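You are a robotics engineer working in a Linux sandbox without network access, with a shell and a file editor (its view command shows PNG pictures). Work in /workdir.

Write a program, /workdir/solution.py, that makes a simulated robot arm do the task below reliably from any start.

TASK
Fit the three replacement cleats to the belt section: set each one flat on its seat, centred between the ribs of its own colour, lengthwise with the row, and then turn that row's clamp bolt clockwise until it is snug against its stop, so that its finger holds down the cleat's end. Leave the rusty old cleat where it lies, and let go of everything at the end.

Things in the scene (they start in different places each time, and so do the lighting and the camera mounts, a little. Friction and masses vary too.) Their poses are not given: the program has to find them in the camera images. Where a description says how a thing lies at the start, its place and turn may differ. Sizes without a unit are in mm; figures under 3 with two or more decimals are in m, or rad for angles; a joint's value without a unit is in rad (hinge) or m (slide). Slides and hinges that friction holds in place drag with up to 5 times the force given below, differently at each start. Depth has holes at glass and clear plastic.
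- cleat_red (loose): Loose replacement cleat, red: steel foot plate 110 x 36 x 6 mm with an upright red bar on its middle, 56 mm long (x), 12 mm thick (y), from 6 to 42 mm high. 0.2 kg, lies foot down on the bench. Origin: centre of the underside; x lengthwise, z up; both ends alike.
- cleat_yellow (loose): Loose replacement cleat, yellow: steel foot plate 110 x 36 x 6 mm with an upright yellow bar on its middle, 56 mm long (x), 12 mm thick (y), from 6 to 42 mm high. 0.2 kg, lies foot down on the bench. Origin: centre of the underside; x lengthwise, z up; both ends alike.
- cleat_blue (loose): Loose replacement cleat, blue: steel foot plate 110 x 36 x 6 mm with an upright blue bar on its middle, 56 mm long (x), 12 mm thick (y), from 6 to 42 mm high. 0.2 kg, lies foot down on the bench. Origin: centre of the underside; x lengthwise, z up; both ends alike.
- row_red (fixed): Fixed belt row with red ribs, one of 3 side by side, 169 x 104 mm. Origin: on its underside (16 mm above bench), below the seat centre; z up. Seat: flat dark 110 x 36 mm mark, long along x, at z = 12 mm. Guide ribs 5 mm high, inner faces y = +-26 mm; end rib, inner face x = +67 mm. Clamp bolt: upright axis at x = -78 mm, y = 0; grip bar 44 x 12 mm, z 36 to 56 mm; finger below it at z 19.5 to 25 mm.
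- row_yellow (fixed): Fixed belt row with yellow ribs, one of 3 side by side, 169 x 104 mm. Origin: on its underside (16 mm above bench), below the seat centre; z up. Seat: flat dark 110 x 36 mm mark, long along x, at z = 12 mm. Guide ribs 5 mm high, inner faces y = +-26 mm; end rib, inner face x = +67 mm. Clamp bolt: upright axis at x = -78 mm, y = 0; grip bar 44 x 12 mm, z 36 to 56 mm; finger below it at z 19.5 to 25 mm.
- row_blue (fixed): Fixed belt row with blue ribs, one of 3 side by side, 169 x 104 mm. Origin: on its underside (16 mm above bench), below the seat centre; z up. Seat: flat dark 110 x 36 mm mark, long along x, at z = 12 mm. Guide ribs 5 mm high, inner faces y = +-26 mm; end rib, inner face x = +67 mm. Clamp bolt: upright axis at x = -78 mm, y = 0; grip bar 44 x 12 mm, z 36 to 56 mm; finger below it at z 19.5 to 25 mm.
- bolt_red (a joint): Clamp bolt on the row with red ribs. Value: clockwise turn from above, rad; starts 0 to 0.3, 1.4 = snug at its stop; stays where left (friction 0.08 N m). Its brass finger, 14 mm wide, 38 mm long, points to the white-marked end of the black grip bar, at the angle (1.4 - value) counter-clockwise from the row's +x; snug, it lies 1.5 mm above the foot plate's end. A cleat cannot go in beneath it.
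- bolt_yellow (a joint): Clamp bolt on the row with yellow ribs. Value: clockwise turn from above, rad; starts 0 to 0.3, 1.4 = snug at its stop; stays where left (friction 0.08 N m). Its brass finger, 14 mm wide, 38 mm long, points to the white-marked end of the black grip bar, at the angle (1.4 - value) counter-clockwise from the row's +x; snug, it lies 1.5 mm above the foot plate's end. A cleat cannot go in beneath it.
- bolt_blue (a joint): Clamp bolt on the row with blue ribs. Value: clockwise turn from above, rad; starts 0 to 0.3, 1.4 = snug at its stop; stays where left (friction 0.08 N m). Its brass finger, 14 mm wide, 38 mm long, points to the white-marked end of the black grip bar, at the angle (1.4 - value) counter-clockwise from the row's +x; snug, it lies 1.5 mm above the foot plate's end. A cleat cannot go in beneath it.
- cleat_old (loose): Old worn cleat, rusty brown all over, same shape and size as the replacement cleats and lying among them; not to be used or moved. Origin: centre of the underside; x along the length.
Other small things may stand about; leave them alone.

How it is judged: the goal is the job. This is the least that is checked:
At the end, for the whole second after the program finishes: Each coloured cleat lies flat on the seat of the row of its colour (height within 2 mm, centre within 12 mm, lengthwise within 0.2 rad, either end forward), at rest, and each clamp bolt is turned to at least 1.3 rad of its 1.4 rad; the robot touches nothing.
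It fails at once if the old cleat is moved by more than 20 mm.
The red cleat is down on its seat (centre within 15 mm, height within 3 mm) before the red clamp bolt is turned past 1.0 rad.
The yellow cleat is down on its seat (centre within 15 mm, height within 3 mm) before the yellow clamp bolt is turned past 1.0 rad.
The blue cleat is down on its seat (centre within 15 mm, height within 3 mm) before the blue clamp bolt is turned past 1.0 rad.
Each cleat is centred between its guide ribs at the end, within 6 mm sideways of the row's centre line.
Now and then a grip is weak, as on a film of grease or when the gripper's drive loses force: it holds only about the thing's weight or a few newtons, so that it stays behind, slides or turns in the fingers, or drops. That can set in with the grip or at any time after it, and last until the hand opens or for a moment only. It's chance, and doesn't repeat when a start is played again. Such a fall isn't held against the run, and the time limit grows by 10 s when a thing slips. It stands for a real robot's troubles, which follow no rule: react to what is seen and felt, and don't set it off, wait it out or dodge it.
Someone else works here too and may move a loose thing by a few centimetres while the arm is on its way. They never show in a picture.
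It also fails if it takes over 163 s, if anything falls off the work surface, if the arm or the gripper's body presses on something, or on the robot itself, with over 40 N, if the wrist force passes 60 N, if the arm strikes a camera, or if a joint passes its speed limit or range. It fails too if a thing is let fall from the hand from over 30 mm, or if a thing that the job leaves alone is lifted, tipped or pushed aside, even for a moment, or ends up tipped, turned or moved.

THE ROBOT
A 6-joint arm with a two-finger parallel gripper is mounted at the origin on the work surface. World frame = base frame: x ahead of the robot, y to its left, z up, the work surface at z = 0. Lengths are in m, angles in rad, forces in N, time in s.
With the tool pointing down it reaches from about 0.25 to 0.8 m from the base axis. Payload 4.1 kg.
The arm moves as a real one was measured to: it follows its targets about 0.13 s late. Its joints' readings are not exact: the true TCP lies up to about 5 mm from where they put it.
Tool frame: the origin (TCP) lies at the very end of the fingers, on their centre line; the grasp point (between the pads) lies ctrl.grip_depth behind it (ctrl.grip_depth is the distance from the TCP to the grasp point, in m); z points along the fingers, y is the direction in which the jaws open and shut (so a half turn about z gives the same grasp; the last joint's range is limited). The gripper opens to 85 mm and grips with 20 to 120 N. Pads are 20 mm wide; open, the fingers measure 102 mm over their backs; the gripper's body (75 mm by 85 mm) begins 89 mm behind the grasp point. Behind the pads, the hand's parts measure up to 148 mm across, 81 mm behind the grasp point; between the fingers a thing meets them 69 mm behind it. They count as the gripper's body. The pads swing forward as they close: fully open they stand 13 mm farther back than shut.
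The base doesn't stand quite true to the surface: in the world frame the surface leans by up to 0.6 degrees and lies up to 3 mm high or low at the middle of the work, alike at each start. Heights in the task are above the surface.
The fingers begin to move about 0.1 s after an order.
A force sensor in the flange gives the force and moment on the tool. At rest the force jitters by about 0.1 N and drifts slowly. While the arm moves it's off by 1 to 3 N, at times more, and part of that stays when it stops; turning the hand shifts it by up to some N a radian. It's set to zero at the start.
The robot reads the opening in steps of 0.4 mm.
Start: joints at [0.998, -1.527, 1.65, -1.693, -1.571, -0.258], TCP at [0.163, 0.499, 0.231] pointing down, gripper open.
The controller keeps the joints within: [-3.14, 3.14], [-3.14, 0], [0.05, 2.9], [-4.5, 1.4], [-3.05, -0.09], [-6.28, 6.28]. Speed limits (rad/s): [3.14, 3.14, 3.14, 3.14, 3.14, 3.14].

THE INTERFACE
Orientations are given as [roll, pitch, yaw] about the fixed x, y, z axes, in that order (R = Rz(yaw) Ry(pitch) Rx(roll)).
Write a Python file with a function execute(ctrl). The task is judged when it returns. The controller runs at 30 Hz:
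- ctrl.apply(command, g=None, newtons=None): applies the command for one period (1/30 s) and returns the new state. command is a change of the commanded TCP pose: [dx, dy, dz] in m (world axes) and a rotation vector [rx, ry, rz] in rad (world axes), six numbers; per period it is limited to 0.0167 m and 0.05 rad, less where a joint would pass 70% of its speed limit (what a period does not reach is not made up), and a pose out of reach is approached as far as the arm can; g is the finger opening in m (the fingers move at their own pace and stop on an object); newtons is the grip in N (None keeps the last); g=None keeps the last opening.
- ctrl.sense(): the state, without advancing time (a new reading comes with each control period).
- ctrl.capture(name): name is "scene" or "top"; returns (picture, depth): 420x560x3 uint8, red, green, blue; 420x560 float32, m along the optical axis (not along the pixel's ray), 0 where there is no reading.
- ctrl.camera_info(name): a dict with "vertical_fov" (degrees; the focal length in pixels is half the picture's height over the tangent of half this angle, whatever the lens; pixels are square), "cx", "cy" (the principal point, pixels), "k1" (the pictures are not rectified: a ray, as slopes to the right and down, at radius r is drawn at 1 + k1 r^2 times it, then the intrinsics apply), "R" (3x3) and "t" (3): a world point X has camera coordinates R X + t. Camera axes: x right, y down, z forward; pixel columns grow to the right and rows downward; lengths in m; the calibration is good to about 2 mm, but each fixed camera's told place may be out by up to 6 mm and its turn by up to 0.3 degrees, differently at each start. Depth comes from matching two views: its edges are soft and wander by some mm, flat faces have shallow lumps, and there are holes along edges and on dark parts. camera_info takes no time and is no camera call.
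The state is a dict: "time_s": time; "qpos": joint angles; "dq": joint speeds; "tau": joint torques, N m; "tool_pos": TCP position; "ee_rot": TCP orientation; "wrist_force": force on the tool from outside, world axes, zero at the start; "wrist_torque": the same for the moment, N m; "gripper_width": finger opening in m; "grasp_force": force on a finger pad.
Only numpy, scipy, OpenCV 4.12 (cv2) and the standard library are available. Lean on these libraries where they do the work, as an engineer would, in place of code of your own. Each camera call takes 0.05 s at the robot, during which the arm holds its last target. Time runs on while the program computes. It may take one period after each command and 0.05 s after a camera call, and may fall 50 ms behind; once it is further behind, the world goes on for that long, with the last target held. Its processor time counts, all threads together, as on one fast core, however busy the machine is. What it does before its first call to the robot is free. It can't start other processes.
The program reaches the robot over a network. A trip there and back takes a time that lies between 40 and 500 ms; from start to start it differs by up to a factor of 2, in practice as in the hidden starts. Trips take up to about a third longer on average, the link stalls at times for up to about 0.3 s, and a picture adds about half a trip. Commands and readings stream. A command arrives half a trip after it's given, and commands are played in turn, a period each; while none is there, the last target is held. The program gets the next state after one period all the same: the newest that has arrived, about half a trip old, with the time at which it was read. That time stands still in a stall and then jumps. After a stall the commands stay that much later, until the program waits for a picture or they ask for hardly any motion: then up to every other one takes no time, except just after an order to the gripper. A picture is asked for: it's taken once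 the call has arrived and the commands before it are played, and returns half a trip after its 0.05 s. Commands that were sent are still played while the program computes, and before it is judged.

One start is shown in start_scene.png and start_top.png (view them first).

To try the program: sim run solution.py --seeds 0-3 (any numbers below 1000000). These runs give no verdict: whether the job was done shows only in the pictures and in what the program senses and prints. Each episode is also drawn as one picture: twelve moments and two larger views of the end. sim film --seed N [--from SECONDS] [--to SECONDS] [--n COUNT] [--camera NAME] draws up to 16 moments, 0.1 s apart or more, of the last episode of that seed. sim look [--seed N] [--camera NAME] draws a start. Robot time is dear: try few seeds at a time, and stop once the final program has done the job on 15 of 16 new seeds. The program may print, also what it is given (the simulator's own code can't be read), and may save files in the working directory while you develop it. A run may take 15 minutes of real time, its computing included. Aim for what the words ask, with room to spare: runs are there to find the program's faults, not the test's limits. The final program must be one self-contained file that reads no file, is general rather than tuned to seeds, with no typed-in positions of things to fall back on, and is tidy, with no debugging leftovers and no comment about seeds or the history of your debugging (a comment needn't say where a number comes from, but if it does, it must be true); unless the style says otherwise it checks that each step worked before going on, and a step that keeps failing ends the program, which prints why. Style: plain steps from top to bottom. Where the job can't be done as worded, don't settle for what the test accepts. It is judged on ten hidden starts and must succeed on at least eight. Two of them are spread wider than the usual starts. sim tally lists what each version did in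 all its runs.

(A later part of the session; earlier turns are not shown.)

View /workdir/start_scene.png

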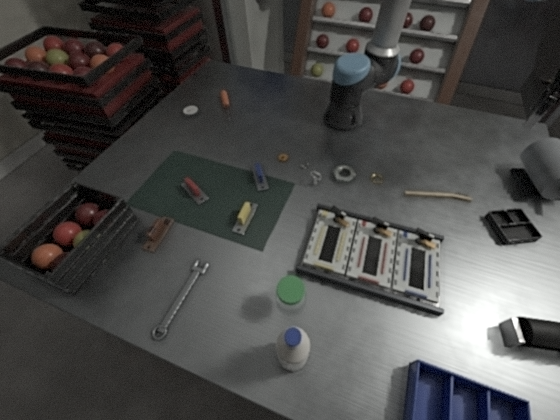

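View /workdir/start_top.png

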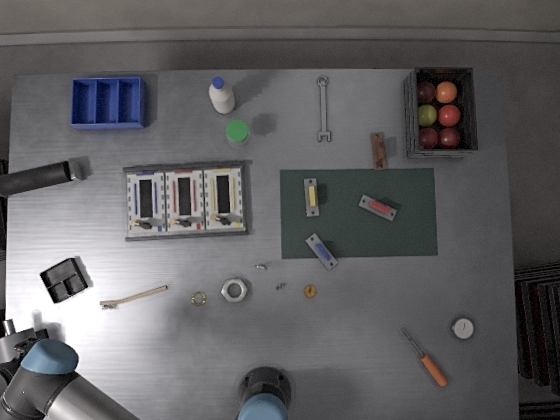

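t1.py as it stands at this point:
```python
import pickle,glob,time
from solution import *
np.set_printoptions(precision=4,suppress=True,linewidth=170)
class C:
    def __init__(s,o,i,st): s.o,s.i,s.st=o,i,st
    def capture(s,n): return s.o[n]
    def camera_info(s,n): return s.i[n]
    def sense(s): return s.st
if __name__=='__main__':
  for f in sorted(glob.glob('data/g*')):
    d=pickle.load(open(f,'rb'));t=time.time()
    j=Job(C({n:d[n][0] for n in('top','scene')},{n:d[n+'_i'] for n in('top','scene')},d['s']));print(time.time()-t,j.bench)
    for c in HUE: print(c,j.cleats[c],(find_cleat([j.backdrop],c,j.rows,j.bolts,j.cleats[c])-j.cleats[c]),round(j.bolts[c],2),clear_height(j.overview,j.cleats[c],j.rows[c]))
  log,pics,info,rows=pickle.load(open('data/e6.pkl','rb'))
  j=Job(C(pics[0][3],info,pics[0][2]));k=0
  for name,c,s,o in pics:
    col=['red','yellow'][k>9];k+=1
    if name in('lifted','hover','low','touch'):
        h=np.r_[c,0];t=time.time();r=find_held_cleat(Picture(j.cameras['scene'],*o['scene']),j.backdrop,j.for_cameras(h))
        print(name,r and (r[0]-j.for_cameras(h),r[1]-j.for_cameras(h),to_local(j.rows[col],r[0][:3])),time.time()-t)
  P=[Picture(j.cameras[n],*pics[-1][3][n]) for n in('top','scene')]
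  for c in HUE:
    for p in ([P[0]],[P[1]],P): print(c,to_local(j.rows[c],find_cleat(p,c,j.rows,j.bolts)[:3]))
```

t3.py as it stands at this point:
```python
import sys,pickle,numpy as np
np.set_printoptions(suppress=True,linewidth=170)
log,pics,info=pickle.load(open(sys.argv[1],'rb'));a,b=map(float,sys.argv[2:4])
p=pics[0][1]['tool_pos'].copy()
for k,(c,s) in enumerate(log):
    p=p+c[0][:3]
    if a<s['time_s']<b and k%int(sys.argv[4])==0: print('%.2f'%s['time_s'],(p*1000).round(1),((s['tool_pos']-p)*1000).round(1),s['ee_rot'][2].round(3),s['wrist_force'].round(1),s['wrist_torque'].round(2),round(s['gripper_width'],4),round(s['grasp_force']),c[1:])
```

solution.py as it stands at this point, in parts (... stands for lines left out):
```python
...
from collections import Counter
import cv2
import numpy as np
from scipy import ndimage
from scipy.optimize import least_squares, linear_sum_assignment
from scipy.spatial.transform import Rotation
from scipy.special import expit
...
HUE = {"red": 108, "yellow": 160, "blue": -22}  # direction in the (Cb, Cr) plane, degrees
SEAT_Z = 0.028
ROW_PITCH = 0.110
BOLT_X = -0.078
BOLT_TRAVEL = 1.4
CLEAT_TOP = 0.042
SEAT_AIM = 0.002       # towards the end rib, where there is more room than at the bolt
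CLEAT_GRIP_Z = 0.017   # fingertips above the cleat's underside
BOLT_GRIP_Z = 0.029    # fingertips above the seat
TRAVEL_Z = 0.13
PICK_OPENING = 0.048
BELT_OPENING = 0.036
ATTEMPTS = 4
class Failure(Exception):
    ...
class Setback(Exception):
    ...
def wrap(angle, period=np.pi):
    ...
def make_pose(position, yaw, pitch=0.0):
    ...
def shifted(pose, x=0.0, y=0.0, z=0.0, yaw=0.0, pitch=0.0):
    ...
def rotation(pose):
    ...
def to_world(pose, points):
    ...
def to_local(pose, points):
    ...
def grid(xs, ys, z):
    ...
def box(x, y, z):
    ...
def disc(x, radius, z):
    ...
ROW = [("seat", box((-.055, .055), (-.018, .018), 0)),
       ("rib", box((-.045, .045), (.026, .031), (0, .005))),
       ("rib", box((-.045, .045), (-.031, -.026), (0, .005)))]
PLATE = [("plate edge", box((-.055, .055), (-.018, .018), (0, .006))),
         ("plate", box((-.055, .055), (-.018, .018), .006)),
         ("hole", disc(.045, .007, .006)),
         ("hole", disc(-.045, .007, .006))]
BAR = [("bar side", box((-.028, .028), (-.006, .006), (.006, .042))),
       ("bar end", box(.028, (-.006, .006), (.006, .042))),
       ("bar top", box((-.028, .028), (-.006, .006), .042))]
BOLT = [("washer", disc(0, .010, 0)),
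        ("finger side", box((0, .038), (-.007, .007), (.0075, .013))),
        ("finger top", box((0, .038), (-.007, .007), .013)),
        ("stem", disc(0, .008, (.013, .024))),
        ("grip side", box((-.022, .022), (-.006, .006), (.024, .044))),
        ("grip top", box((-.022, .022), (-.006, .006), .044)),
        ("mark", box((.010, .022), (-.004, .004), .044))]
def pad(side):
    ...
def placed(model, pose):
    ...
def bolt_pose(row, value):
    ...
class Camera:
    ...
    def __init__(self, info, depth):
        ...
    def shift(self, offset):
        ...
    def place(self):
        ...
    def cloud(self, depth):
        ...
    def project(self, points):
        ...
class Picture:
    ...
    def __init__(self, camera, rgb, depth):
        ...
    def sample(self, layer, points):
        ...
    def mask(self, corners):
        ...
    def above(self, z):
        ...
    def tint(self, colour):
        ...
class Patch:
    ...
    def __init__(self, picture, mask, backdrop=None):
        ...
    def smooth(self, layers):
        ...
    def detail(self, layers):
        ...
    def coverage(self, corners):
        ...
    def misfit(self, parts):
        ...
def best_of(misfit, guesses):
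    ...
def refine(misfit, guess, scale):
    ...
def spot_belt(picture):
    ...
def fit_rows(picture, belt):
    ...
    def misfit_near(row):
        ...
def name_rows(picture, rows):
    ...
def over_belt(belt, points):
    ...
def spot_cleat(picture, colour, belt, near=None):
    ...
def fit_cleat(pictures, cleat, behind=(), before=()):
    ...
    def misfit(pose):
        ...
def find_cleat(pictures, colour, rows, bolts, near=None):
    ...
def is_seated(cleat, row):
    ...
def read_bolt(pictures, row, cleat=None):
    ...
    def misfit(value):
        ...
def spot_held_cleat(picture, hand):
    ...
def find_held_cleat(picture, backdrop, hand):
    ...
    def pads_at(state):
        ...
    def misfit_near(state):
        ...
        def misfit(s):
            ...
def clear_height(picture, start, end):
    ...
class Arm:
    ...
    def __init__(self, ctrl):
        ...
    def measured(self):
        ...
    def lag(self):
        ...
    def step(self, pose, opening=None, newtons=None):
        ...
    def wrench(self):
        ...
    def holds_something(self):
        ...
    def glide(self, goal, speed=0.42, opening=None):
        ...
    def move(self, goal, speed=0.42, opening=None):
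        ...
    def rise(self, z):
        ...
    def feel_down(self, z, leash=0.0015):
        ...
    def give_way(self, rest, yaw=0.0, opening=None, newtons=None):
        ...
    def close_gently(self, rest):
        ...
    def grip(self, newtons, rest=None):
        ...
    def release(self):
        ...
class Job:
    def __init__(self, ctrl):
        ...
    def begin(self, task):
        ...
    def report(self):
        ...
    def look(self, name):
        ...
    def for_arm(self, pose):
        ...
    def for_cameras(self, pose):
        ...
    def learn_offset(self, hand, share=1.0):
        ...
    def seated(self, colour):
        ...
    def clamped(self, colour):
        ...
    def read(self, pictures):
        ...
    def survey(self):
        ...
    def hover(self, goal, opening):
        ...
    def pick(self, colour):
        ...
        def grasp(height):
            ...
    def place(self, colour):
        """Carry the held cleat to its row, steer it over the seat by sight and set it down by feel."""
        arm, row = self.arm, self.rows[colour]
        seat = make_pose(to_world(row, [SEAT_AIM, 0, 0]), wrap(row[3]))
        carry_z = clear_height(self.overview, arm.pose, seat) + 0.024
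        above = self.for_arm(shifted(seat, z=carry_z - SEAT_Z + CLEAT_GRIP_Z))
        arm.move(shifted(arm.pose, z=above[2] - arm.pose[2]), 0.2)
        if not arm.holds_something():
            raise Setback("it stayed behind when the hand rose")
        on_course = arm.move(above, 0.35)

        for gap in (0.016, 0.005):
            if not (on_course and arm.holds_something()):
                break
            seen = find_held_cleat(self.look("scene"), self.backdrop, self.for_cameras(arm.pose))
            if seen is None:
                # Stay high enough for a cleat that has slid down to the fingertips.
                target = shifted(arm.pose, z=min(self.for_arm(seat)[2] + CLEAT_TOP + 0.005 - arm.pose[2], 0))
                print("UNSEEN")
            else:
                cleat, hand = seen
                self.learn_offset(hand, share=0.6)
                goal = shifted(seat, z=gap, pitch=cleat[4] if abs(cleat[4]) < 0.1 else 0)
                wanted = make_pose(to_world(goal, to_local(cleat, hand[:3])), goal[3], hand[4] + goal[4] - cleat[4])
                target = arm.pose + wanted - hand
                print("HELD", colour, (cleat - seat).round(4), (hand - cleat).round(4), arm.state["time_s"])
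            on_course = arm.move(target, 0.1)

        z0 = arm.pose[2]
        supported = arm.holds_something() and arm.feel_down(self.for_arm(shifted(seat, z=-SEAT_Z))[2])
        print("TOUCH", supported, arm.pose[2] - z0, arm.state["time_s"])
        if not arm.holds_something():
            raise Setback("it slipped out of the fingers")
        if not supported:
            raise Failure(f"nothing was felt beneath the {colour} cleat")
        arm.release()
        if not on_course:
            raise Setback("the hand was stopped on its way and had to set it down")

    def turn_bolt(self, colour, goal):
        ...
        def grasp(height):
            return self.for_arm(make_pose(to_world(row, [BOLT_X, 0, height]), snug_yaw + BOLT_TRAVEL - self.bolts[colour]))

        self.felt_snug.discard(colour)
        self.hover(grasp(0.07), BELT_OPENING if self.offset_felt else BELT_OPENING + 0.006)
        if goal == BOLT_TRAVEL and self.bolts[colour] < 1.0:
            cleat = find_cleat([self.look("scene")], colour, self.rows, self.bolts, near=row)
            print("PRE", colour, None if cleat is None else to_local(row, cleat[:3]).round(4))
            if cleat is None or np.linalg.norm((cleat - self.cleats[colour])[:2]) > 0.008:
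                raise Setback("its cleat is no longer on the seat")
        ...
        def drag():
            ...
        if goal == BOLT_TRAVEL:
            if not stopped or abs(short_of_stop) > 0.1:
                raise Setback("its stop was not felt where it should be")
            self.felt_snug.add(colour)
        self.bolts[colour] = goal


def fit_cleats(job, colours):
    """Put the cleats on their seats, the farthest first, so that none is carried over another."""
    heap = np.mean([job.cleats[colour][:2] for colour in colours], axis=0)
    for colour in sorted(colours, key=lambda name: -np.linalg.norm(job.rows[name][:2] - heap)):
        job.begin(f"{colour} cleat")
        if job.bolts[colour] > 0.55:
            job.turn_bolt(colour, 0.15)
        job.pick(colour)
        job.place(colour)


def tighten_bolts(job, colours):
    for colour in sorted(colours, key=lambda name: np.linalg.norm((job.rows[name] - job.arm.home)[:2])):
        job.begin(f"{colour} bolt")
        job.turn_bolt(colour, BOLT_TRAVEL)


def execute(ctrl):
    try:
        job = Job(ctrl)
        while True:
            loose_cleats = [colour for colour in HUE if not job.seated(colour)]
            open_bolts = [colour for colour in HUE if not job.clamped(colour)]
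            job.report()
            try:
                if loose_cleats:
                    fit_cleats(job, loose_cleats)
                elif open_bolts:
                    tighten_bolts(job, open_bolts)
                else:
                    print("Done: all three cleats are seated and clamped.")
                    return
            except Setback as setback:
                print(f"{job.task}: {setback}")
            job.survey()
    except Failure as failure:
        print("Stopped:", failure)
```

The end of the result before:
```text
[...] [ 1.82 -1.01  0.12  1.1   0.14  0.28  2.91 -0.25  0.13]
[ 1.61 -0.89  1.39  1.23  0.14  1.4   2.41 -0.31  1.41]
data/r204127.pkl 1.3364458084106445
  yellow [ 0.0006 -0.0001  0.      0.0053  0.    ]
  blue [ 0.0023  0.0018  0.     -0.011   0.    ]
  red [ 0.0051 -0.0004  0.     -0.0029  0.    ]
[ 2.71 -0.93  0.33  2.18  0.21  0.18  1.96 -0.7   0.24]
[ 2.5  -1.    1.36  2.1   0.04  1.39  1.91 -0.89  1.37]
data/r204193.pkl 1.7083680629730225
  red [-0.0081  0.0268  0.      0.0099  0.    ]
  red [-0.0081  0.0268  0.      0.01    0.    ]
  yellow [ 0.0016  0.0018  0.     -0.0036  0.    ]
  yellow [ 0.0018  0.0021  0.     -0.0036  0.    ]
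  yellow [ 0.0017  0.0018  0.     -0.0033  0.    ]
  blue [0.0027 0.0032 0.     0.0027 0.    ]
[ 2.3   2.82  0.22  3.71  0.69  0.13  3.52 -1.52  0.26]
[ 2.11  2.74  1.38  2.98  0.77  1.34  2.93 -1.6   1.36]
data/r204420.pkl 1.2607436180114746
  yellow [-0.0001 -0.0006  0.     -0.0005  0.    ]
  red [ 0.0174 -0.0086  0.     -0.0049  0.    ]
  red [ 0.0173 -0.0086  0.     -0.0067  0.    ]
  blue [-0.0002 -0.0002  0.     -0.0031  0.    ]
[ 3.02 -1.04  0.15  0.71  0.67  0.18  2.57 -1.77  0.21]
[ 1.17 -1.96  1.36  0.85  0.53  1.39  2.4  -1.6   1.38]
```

```bash
cd /workdir; python3 - <<'E'
s=open('solution.py').read()
def rep(a,b):
    global s
    assert s.count(a)>=1,a
    s=s.replace(a,b)
def between(a,b,new):
    global s
    i=s.index(a);j=s.index(b,i);s=s[:i]+new+s[j:]
between('def fit_cleats','def execute','')
between('def execute','    except Failure as failure','''def execute(ctrl):
    try:
        job = Job(ctrl)
        # The farthest row comes first, so that no cleat is carried over another.
        heap = np.mean(list(job.cleats.values()), axis=0)
        order = sorted(HUE, key=lambda colour: -np.linalg.norm((job.rows[colour] - heap)[:2]))
        while True:
            job.report()
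            loose_cleats = [colour for colour in order if not job.seated(colour)]
            open_bolts = [colour for colour in order if not job.clamped(colour)]
            if not loose_cleats and not open_bolts:
                print("Done: all three cleats are seated and clamped.")
                return
            try:
                for colour in loose_cleats:
                    job.begin(f"{colour} cleat")
                    if job.bolts[colour] > 0.55:  # the finger is in the cleat's way
                        job.turn_bolt(colour, 0.15)
                    job.pick(colour)
                    job.place(colour)
                if not loose_cleats:
                    for colour in open_bolts:
                        job.begin(f"{colour} bolt")
                        job.turn_bolt(colour, BOLT_TRAVEL)
            except Setback as setback:
                print(f"Setback with the {job.task}: {setback}.")
            job.survey()
''')
rep('''        seat = make_pose(to_world(row, [SEAT_AIM, 0, 0]), wrap(row[3]))
''','''        last = to_local(row, self.cleats[colour][:3])
        trim = -np.clip(last[1] / 2, -0.002, 0.002) if np.linalg.norm(last) < 0.01 else 0  # after a near miss
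        seat = make_pose(to_world(row, [SEAT_AIM, trim, 0]), wrap(row[3]))
''')
rep('''            if cleat is None or np.linalg.norm((cleat - self.cleats[colour])[:2]) > 0.008:
                raise Setback("its cleat is no longer on the seat")''','''            if cleat is None and self.tries[self.task] == 1:
                raise Setback("its cleat is not seen from here")
            if cleat is not None and np.linalg.norm((cleat - self.cleats[colour])[:2]) > 0.008:
                raise Setback("its cleat is no longer on the seat")''')
open('solution.py','w').write(s)
E
cat > h1.py <<'E'

_grip,_feel=Arm.grip,Arm.feel_down
N={'g':0,'f':0}
def grip(self,newtons,rest=None):
    if rest is None:
        N['g']+=1
        if N['g']==2: self.move(shifted(self.pose,z=.004,pitch=.3),.1);print('INJECT tilt')
        if N['g']==3: self.move(shifted(self.pose,z=.017),.1);print('INJECT slid')
    return _grip(self,newtons,rest)
def feel(self,z,leash=.0015):
    N['f']+=1
    if N['f']==1: self.move(shifted(self.pose,z=.008));self.move(shifted(self.pose,x=.006,y=.013,yaw=.15));print('INJECT on rib')
    return _feel(self,z,leash)
Arm.grip,Arm.feel_down=grip,feel
E
cat > h2.py <<'E'

_step=Arm.step
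N={'n':0,'hold':0,'armed':True}
def step(self,pose,opening=None,newtons=None):
    w=self.state['gripper_width']
    if w>.03: N['armed']=True
    if N['armed'] and .006<w<.013 and pose[2]>.10 and N['n']<2 and pose[1]>[.17,-.1][N['n']] and abs(pose[1]-self.pose[1])>.002:
        N['n']+=1;N['hold']=12;N['armed']=False;print('INJECT drop',self.state['time_s'],pose.round(3))
    if N['hold']: N['hold']-=1;opening=.0135 if N['hold'] else 0.
    _step(self,pose,opening,newtons)
Arm.step=step
E
cat solution.py h1.py rec_tail.py > rec1.py; cat solution.py h2.py rec_tail.py > rec2.py; sim run rec1.py --seeds 6; sim run rec2.py --seeds 7-8
```

```text
seed 6: ran (98.07 s, 6.47 s of it while the program computed)
  peaks (forces smoothed over 0.04 s; joint_speed as a share of its limit): {'wrist_N': 15.61, 'joint_speed': 0.46}
  printed:
    At 1 s:
      red cleat (-50.9, -423.6) mm and 0.86 rad from its seat, bolt 0.20 rad
      yellow cleat (84.1, -785.5) mm and 0.16 rad from its seat, bolt 0.24 rad
      blue cleat (-3.7, -165.9) mm and -0.55 rad from its seat, bolt 0.16 rad
    RELOOK yellow [-0.0012 -0.0011  0.      0.0226  0.    ]
    LEARN [0.0001 0.0024]
    HELD yellow [ 0.     -0.004   0.0639  0.      0.0013] [-0.0062  0.0004  0.0191  0.     -0.0013] 13.2917
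    LEARN [0.0002 0.0038]
    HELD yellow [-0.0006 -0.0008  0.0163  0.      0.0281] [-0.0015  0.0001  0.0188  0.     -0.0281] 14.8583
    INJECT on rib
    TOUCH True 0.00010815789192664821 18.625
    RELOOK red [ 9.0000e-04  3.0000e-04  0.0000e+00 -3.1473e+00  0.0000e+00]
    INJECT tilt
    LEARN [0.0002 0.0037]
    HELD red [ 0.0037 -0.      0.0604  0.     -0.2934] [-0.0074  0.0004  0.0226  0.      0.2934] 28.7833
    LEARN [0.0002 0.004 ]
    HELD red [-0.0012 -0.0005  0.02    0.      0.0651] [ 2.700e-03 -2.000e-04  1.980e-02  0.000e+00  2.282e-01] 30.15
    TOUCH True -0.0031493470557757627 32.0333
    RELOOK blue [ 0.0015  0.0002  0.     -0.0053  0.    ]
    INJECT slid
    LEARN [0.0002 0.0026]
    HELD blue [-0.0008  0.0023  0.0447  0.     -0.0318] [-0.0021  0.0001  0.0383  0.      0.0318] 39.875
    LEARN [0.0001 0.002 ]
    HELD blue [-0.0003  0.0001  0.019   0.      0.0133] [-0.0024  0.0001  0.0353  0.     -0.0133] 41.1167
    TOUCH True -0.0059439898290993 43.4083
    At 48 s:
      red cleat (3.1, 0.4) mm and 0.01 rad from its seat, bolt 0.17 rad
      yellow cleat (7.4, 15.3) mm and 0.16 rad from its seat, bolt 0.23 rad
      blue cleat (3.8, -0.9) mm and 0.00 rad from its seat, bolt 0.15 rad
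    LEARN [0.0002 0.0029]
    HELD yellow [ 0.0008 -0.0015  0.0695  0.     -0.0166] [-0.0064  0.0004  0.0135  0.      0.0166] 58.125
    LEARN [0.0002 0.0039]
    HELD yellow [ 0.0007 -0.001   0.0175  0.     -0.0078] [-0.0017  0.0001  0.012   0.      0.0078] 59.7667
    TOUCH True -0.004355163028321951 61.8833
    At 66 s:
      red cleat (3.2, 0.3) mm and 0.00 rad from its seat, bolt 0.19 rad
      yellow cleat (1.4, 0.3) mm and 0.00 rad from its seat, bolt 0.24 rad
      blue cleat (3.8, -1.0) mm and 0.00 rad from its seat, bolt 0.15 rad
    PRE yellow [0.0016 0.0003 0.    ]
    LEARN [0.001  0.0035]
    BOLT yellow True -0.013 0.71 0.75 0.007602 [-0.0006  0.0011  0.0005] 75.2417
    LEARN [0.0011 0.0045]
    PRE red [0.003  0.0015 0.    ]
    LEARN [0.0017 0.0042]
    BOLT red True -0.029 0.54 0.58 0.00724 [ 0.0006 -0.0004  0.0005] 83.4167
    LEARN [0.0017 0.0039]
    PRE blue [ 0.0038 -0.0022  0.    ]
    LEARN [0.0021 0.0037]
    BOLT blue True -0.046 0.66 0.67 0.00724 [ 0.001  -0.0013  0.0004] 91.7917
    LEARN [0.0019 0.0026]
    At 97 s:
      red cleat (3.0, 0.6) mm and 0.01 rad from its seat, bolt 1.41 rad
      yellow cleat (1.6, 0.3) mm and -0.00 rad from its seat, bolt 1.38 rad
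      blue cleat (4.2, -1.1) mm and 0.00 rad from its seat, bolt 1.43 rad
    Done: all three cleats are seated and clamped.
    data/r211620.pkl
seed 6 drawn, picture: /workdir/pics/film_14_6.png
1 run
seed 7: ran (56.18 s, 3.67 s of it while the program computed)
  peaks (forces smoothed over 0.04 s; joint_speed as a share of its limit): {'wrist_N': 20.99, 'joint_speed': 0.37}
  printed:
    At 1 s:
      red cleat (-76.3, -425.6) mm and -0.81 rad from its seat, bolt 0.05 rad
      yellow cleat (42.0, -419.6) mm and 1.19 rad from its seat, bolt 0.13 rad
      blue cleat (113.4, -117.1) mm and 0.88 rad from its seat, bolt 0.02 rad
    RELOOK red [-0.0004  0.0003  0.     -0.0044  0.    ]
    INJECT drop 9.9167 [ 0.541  0.171  0.108 -0.311  0.   ]
    TOUCH False 0.0 10.9
    Setback with the red cleat: it slipped out of the fingers.
    At 15 s:
      red cleat (-22.2, -39.5) mm and -0.03 rad from its seat, bolt 0.06 rad
      yellow cleat (42.0, -419.6) mm and 1.19 rad from its seat, bolt 0.14 rad
      blue cleat (113.4, -117.1) mm and 0.88 rad from its seat, bolt 0.02 rad
    Setback with the red cleat: the jaws did not close on its bar.
    At 28 s:
      red cleat (-18.7, -39.1) mm and -0.02 rad from its seat, bolt 0.05 rad
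      yellow cleat (42.0, -419.6) mm and 1.19 rad from its seat, bolt 0.15 rad
      blue cleat (113.4, -117.2) mm and 0.88 rad from its seat, bolt 0.01 rad
    Setback with the red cleat: the jaws did not close on its bar.
    At 41 s:
      red cleat (-13.2, -39.0) mm and -0.01 rad from its seat, bolt 0.05 rad
      yellow cleat (41.9, -419.8) mm and 1.19 rad from its seat, bolt 0.15 rad
      blue cleat (113.4, -117.3) mm and 0.88 rad from its seat, bolt 0.03 rad
    Setback with the red cleat: the jaws did not close on its bar.
    At 55 s:
      red cleat (-20.7, -39.3) mm and -0.03 rad from its seat, bolt 0.05 rad
      yellow cleat (42.0, -419.5) mm and 1.19 rad from its seat, bolt 0.14 rad
      blue cleat (113.3, -117.0) mm and 0.88 rad from its seat, bolt 0.03 rad
    Stopped: the red cleat is still not right after 4 attempts
    data/r213023.pkl
seed 8: stopped at 35.34 s: the force at the wrist passed 60 N (35.34 s, 2.21 s of it while the program computed)
  peaks (forces smoothed over 0.04 s; joint_speed as a share of its limit): {'wrist_N': 61.56, 'joint_speed': 0.42}
  printed:
    At 1 s:
      red cleat (-200.3, -563.2) mm and -0.16 rad from its seat, bolt 0.16 rad
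      yellow cleat (-12.0, -418.7) mm and 0.85 rad from its seat, bolt 0.23 rad
      blue cleat (-214.6, -329.4) mm and -1.21 rad from its seat, bolt 0.27 rad
    RELOOK yellow [ 0.0005 -0.0005  0.     -0.0019  0.    ]
    INJECT drop 9.7417 [0.527 0.179 0.111 0.397 0.   ]
    TOUCH False 0.0 10.825
    Setback with the yellow cleat: it slipped out of the fingers.
    At 14 s:
      red cleat (-200.8, -563.8) mm and -0.14 rad from its seat, bolt 0.17 rad
      yellow cleat (7.2, -95.1) mm and 0.04 rad from its seat, bolt 0.24 rad
      blue cleat (-214.4, -329.3) mm and -1.21 rad from its seat, bolt 0.27 rad
    INJECT drop 24.35 [0.531 0.213 0.111 0.182 0.   ]
    TOUCH False 0.0 25.2583
    Setback with the yellow cleat: it slipped out of the fingers.
    At 28 s:
      red cleat (-200.8, -563.8) mm and -0.14 rad from its seat, bolt 0.17 rad
      yellow cleat (4.7, -115.8) mm and 0.04 rad from its seat, bolt 0.24 rad
      blue cleat (-214.4, -329.3) mm and -1.21 rad from its seat, bolt 0.27 rad
    data/r212542.pkl
seed 7 drawn, picture: /workdir/pics/film_16_7.png
seed 8 drawn, picture: /workdir/pics/film_16_8.png
2 run
```

```bash
cd /workdir; export OMP_NUM_THREADS=1; cat > t6.py <<'E'
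import sys
from t1 import *
T=[]
for f,col in (('data/r213023.pkl','red'),('data/r212542.pkl','yellow')):
  log,pics,info=pickle.load(open(f,'rb'))
  j=Job(C({p[0]:p[2] for p in pics[:2]},info,pics[0][1]))
  for i in [i for i,p in enumerate(pics) if p[0]=='top'][1:3]:
    P=[Picture(j.cameras[p[0]],*p[2]) for p in pics[i:i+2]];c=find_cleat(P,col,j.rows,j.bolts);print(c,[spot_cleat(p,col,np.mean(list(j.rows.values()),0)) for p in P])
    U=[]
    for p,raw in zip(P,pics[i:i+2]):
      u,v=p.camera.project(c[:3]).astype(int);sl=np.s_[v-35:v+35,u-35:u+35]
      U+=[cv2.resize(raw[2][0][sl][...,::-1],None,fx=5,fy=5,interpolation=cv2.INTER_CUBIC),cv2.resize(cv2.applyColorMap(np.clip(p.height/.1*255,0,255).astype(np.uint8),cv2.COLORMAP_TURBO)[sl],None,fx=5,fy=5,interpolation=0)]
    T.append(np.hstack(U))
cv2.imwrite('pics/a.png',np.vstack(T))
E
python3 t6.py; python3 t3.py data/r213023.pkl 18 25 6; echo; python3 t3.py data/r212542.pkl 31 36 4
```

View /workdir/pics/a.png

```text
[0.5408 0.2228 0.028  2.9722 0.    ] [array([0.5445, 0.2225, 0.0207, 2.9295, 0.    ]), array([0.5571, 0.2225, 0.0199, 2.9647, 0.    ])]
[0.5443 0.2227 0.028  2.9808 0.    ] [array([0.5447, 0.2213, 0.021 , 2.94  , 0.    ]), array([0.5542, 0.2231, 0.0164, 2.8877, 0.    ])]
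18.08 [540.8 222.8  80.4] [-0.  -0.   0.1] -0.169 [-0.9 -2.1  0.7] [-0.04  0.   -0.02] 0.0358 0 (None, None)
18.28 [540.8 222.8  78. ] [-0.  -0.   2.4] -0.169 [-0.8 -2.3  0.7] [-0.06  0.01 -0.01] 0.0358 0 (None, None)
18.48 [540.8 222.8  77.1] [ 0.  -0.   2.1] -0.169 [-1.1 -2.1  0.4] [-0.06  0.01 -0.01] 0.0358 0 (None, None)
18.69 [540.8 222.8  75.4] [-0.  -0.   2.3] -0.169 [-0.9 -2.1  0.4] [-0.06  0.02 -0.03] 0.0358 0 (None, None)
18.89 [540.8 222.8  73.9] [-0.  -0.   2.1] -0.169 [-0.7 -2.1  0.6] [-0.06  0.   -0.02] 0.0358 0 (None, None)
19.08 [540.8 222.8  72.5] [0.  0.  2.2] -0.169 [-0.3 -2.6 -0.1] [-0.07  0.01 -0.03] 0.0358 0 (None, None)
19.27 [540.8 222.8  70.9] [-0.   0.   2.3] -0.169 [-0.5 -2.4  0.4] [-0.06  0.01 -0.02] 0.0358 0 (None, None)
19.49 [540.8 222.8  69.4] [-0.  -0.   2.2] -0.169 [-0.5 -2.2 -0.1] [-0.06 -0.   -0.02] 0.0358 0 (None, None)
19.68 [540.8 222.8  67.9] [-0.  -0.   2.3] -0.169 [-0.9 -1.7  0.1] [-0.04  0.02 -0.  ] 0.0358 0 (None, None)
19.89 [540.8 222.8  66.4] [-0.   0.   2.3] -0.169 [-0.3 -1.7  0.2] [-0.05  0.01 -0.03] 0.0358 0 (None, None)
20.07 [540.8 222.8  65.1] [ 0.  -0.   2.3] -0.169 [-0.2 -2.1  0.7] [-0.06 -0.   -0.03] 0.0358 0 (None, None)
20.28 [540.8 222.8  63.5] [-0.  -0.   2.3] -0.169 [ 0.  -1.9  0.4] [-0.04  0.   -0.02] 0.0358 0 (None, None)
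20.48 [540.8 222.8  62.1] [-0.   0.   2.3] -0.169 [-0.9 -2.1  0.7] [-0.06  0.   -0.02] 0.0358 0 (None, None)
20.68 [540.8 222.8  60.6] [-0.  -0.   2.3] -0.169 [-0.5 -2.2  0.6] [-0.05 -0.   -0.03] 0.0358 0 (None, None)
20.88 [540.8 222.8  59.1] [-0.   0.   2.3] -0.169 [-0.6 -2.   0.7] [-0.06  0.   -0.02] 0.0358 0 (None, None)
21.08 [540.8 222.8  57.7] [ 0.  -0.   2.2] -0.169 [-0.7 -2.1  0.2] [-0.05  0.01 -0.02] 0.0358 0 (None, None)
21.28 [540.8 222.8  56.2] [-0.  -0.   2.3] -0.169 [-0.6 -2.4  0.4] [-0.06  0.   -0.02] 0.0358 0 (None, None)
21.48 [540.8 222.8  54.7] [-0.   0.   2.4] -0.169 [-0.8 -2.2  0.7] [-0.07 -0.01 -0.01] 0.0358 0 (None, None)
21.69 [540.8 222.8  53.2] [-0.   0.   2.2] -0.169 [-0.5 -1.9  0.4] [-0.06  0.01 -0.01] 0.0358 0 (None, None)
21.89 [540.8 222.8  51.9] [-0.  -0.   2.2] -0.169 [-0.3 -2.3  0.7] [-0.07 -0.   -0.01] 0.0358 0 (None, None)
22.09 [540.8 222.8  50.2] [-0.  -0.   2.2] -0.169 [-0.5 -2.   0.2] [-0.05  0.01 -0.02] 0.0358 0 (None, None)
22.27 [540.8 222.8  48.6] [-0.  -0.   2.4] -0.169 [-0.6 -2.3  0.2] [-0.06  0.   -0.02] 0.0358 0 (None, None)
22.48 [540.8 222.8  47.1] [-0.  -0.   2.2] -0.169 [-0.3 -2.6  0.5] [-0.06 -0.   -0.03] 0.0358 0 (None, None)
22.69 [540.8 222.8  48. ] [0.2 0.2 0.1] -0.169 [-3.  -1.4  9.2] [0.21 0.9  0.04] 0.0358 4 (None, None)
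22.88 [540.8 222.8  51. ] [ 0.4  0.7 -3.4] -0.169 [-4.2  1.6 13.6] [1.26 1.15 0.06] 0.0358 7 (None, None)
23.09 [540.8 222.8  51. ] [ 0.   0.  -0.7] -0.169 [-0.8 -2.   0.4] [-0.07  0.01 -0.03] 0.0358 0 (None, None)
23.28 [540.8 222.8  51. ] [ 0.  0. -0.] -0.169 [-0.5 -2.2 -0.5] [-0.07  0.01 -0.02] 0.0358 0 (0.0, 25)
23.49 [540.8 222.8  51. ] [ 0.  -0.5  0.2] -0.17 [ -8.7 -12.4  16.4] [-3.27  2.52  0.06] 0.0199 23 (0.0, 25)
23.68 [540.8 222.8  51. ] [ 0.3 -1.   0.7] -0.17 [ -7.4 -11.5  13.5] [-2.95  2.13  0.07] 0.0181 22 (0.0, 25)
23.89 [540.8 222.8  51. ] [ 0.2 -1.   0.7] -0.17 [ -7.3 -11.5  13.6] [-2.95  2.14  0.06] 0.0181 22 (0.036, None)
24.07 [540.8 222.8  51. ] [ 0.2 -0.2  0.4] -0.17 [-0.1 -2.4 -0.8] [-0.04  0.04 -0.02] 0.0279 0 (0.036, None)
24.29 [540.8 222.8  66.9] [ -0.  -0. -16.] -0.169 [-0.6 -1.9  0.1] [-0.06  0.02 -0.02] 0.0358 0 (None, None)
24.47 [540.8 222.8 112.6] [ -0.3  -0.1 -58.8] -0.169 [-0.7 -3.3 -0.9] [-0.08  0.   -0.02] 0.0358 0 (None, None)
24.68 [540.8 222.8 147.3] [ -0.   -0.  -61.7] -0.169 [-1.5 -2.7 -0.4] [-0.06  0.01 -0.02] 0.0358 0 (None, None)
24.88 [536.1 226.3 151. ] [  5.2  -3.4 -21.4] -0.169 [-1.5 -2.3  1.1] [-0.07  0.01 -0.02] 0.0358 0 (None, None)

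Traceback (most recent call last):
  File "/workdir/t6.py", line 5, in <module>
    log,pics,info=pickle.load(open(f,'rb'))
                              ~~~~^^^^^^^^
FileNotFoundError: [Errno 2] No such file or directory: 'data/r212542.pkl'
Traceback (most recent call last):
  File "/workdir/t3.py", line 3, in <module>
    log,pics,info=pickle.load(open(sys.argv[1],'rb'));a,b=map(float,sys.argv[2:4])
                              ~~~~^^^^^^^^^^^^^^^^^^
FileNotFoundError: [Errno 2] No such file or directory: 'data/r212542.pkl'
```

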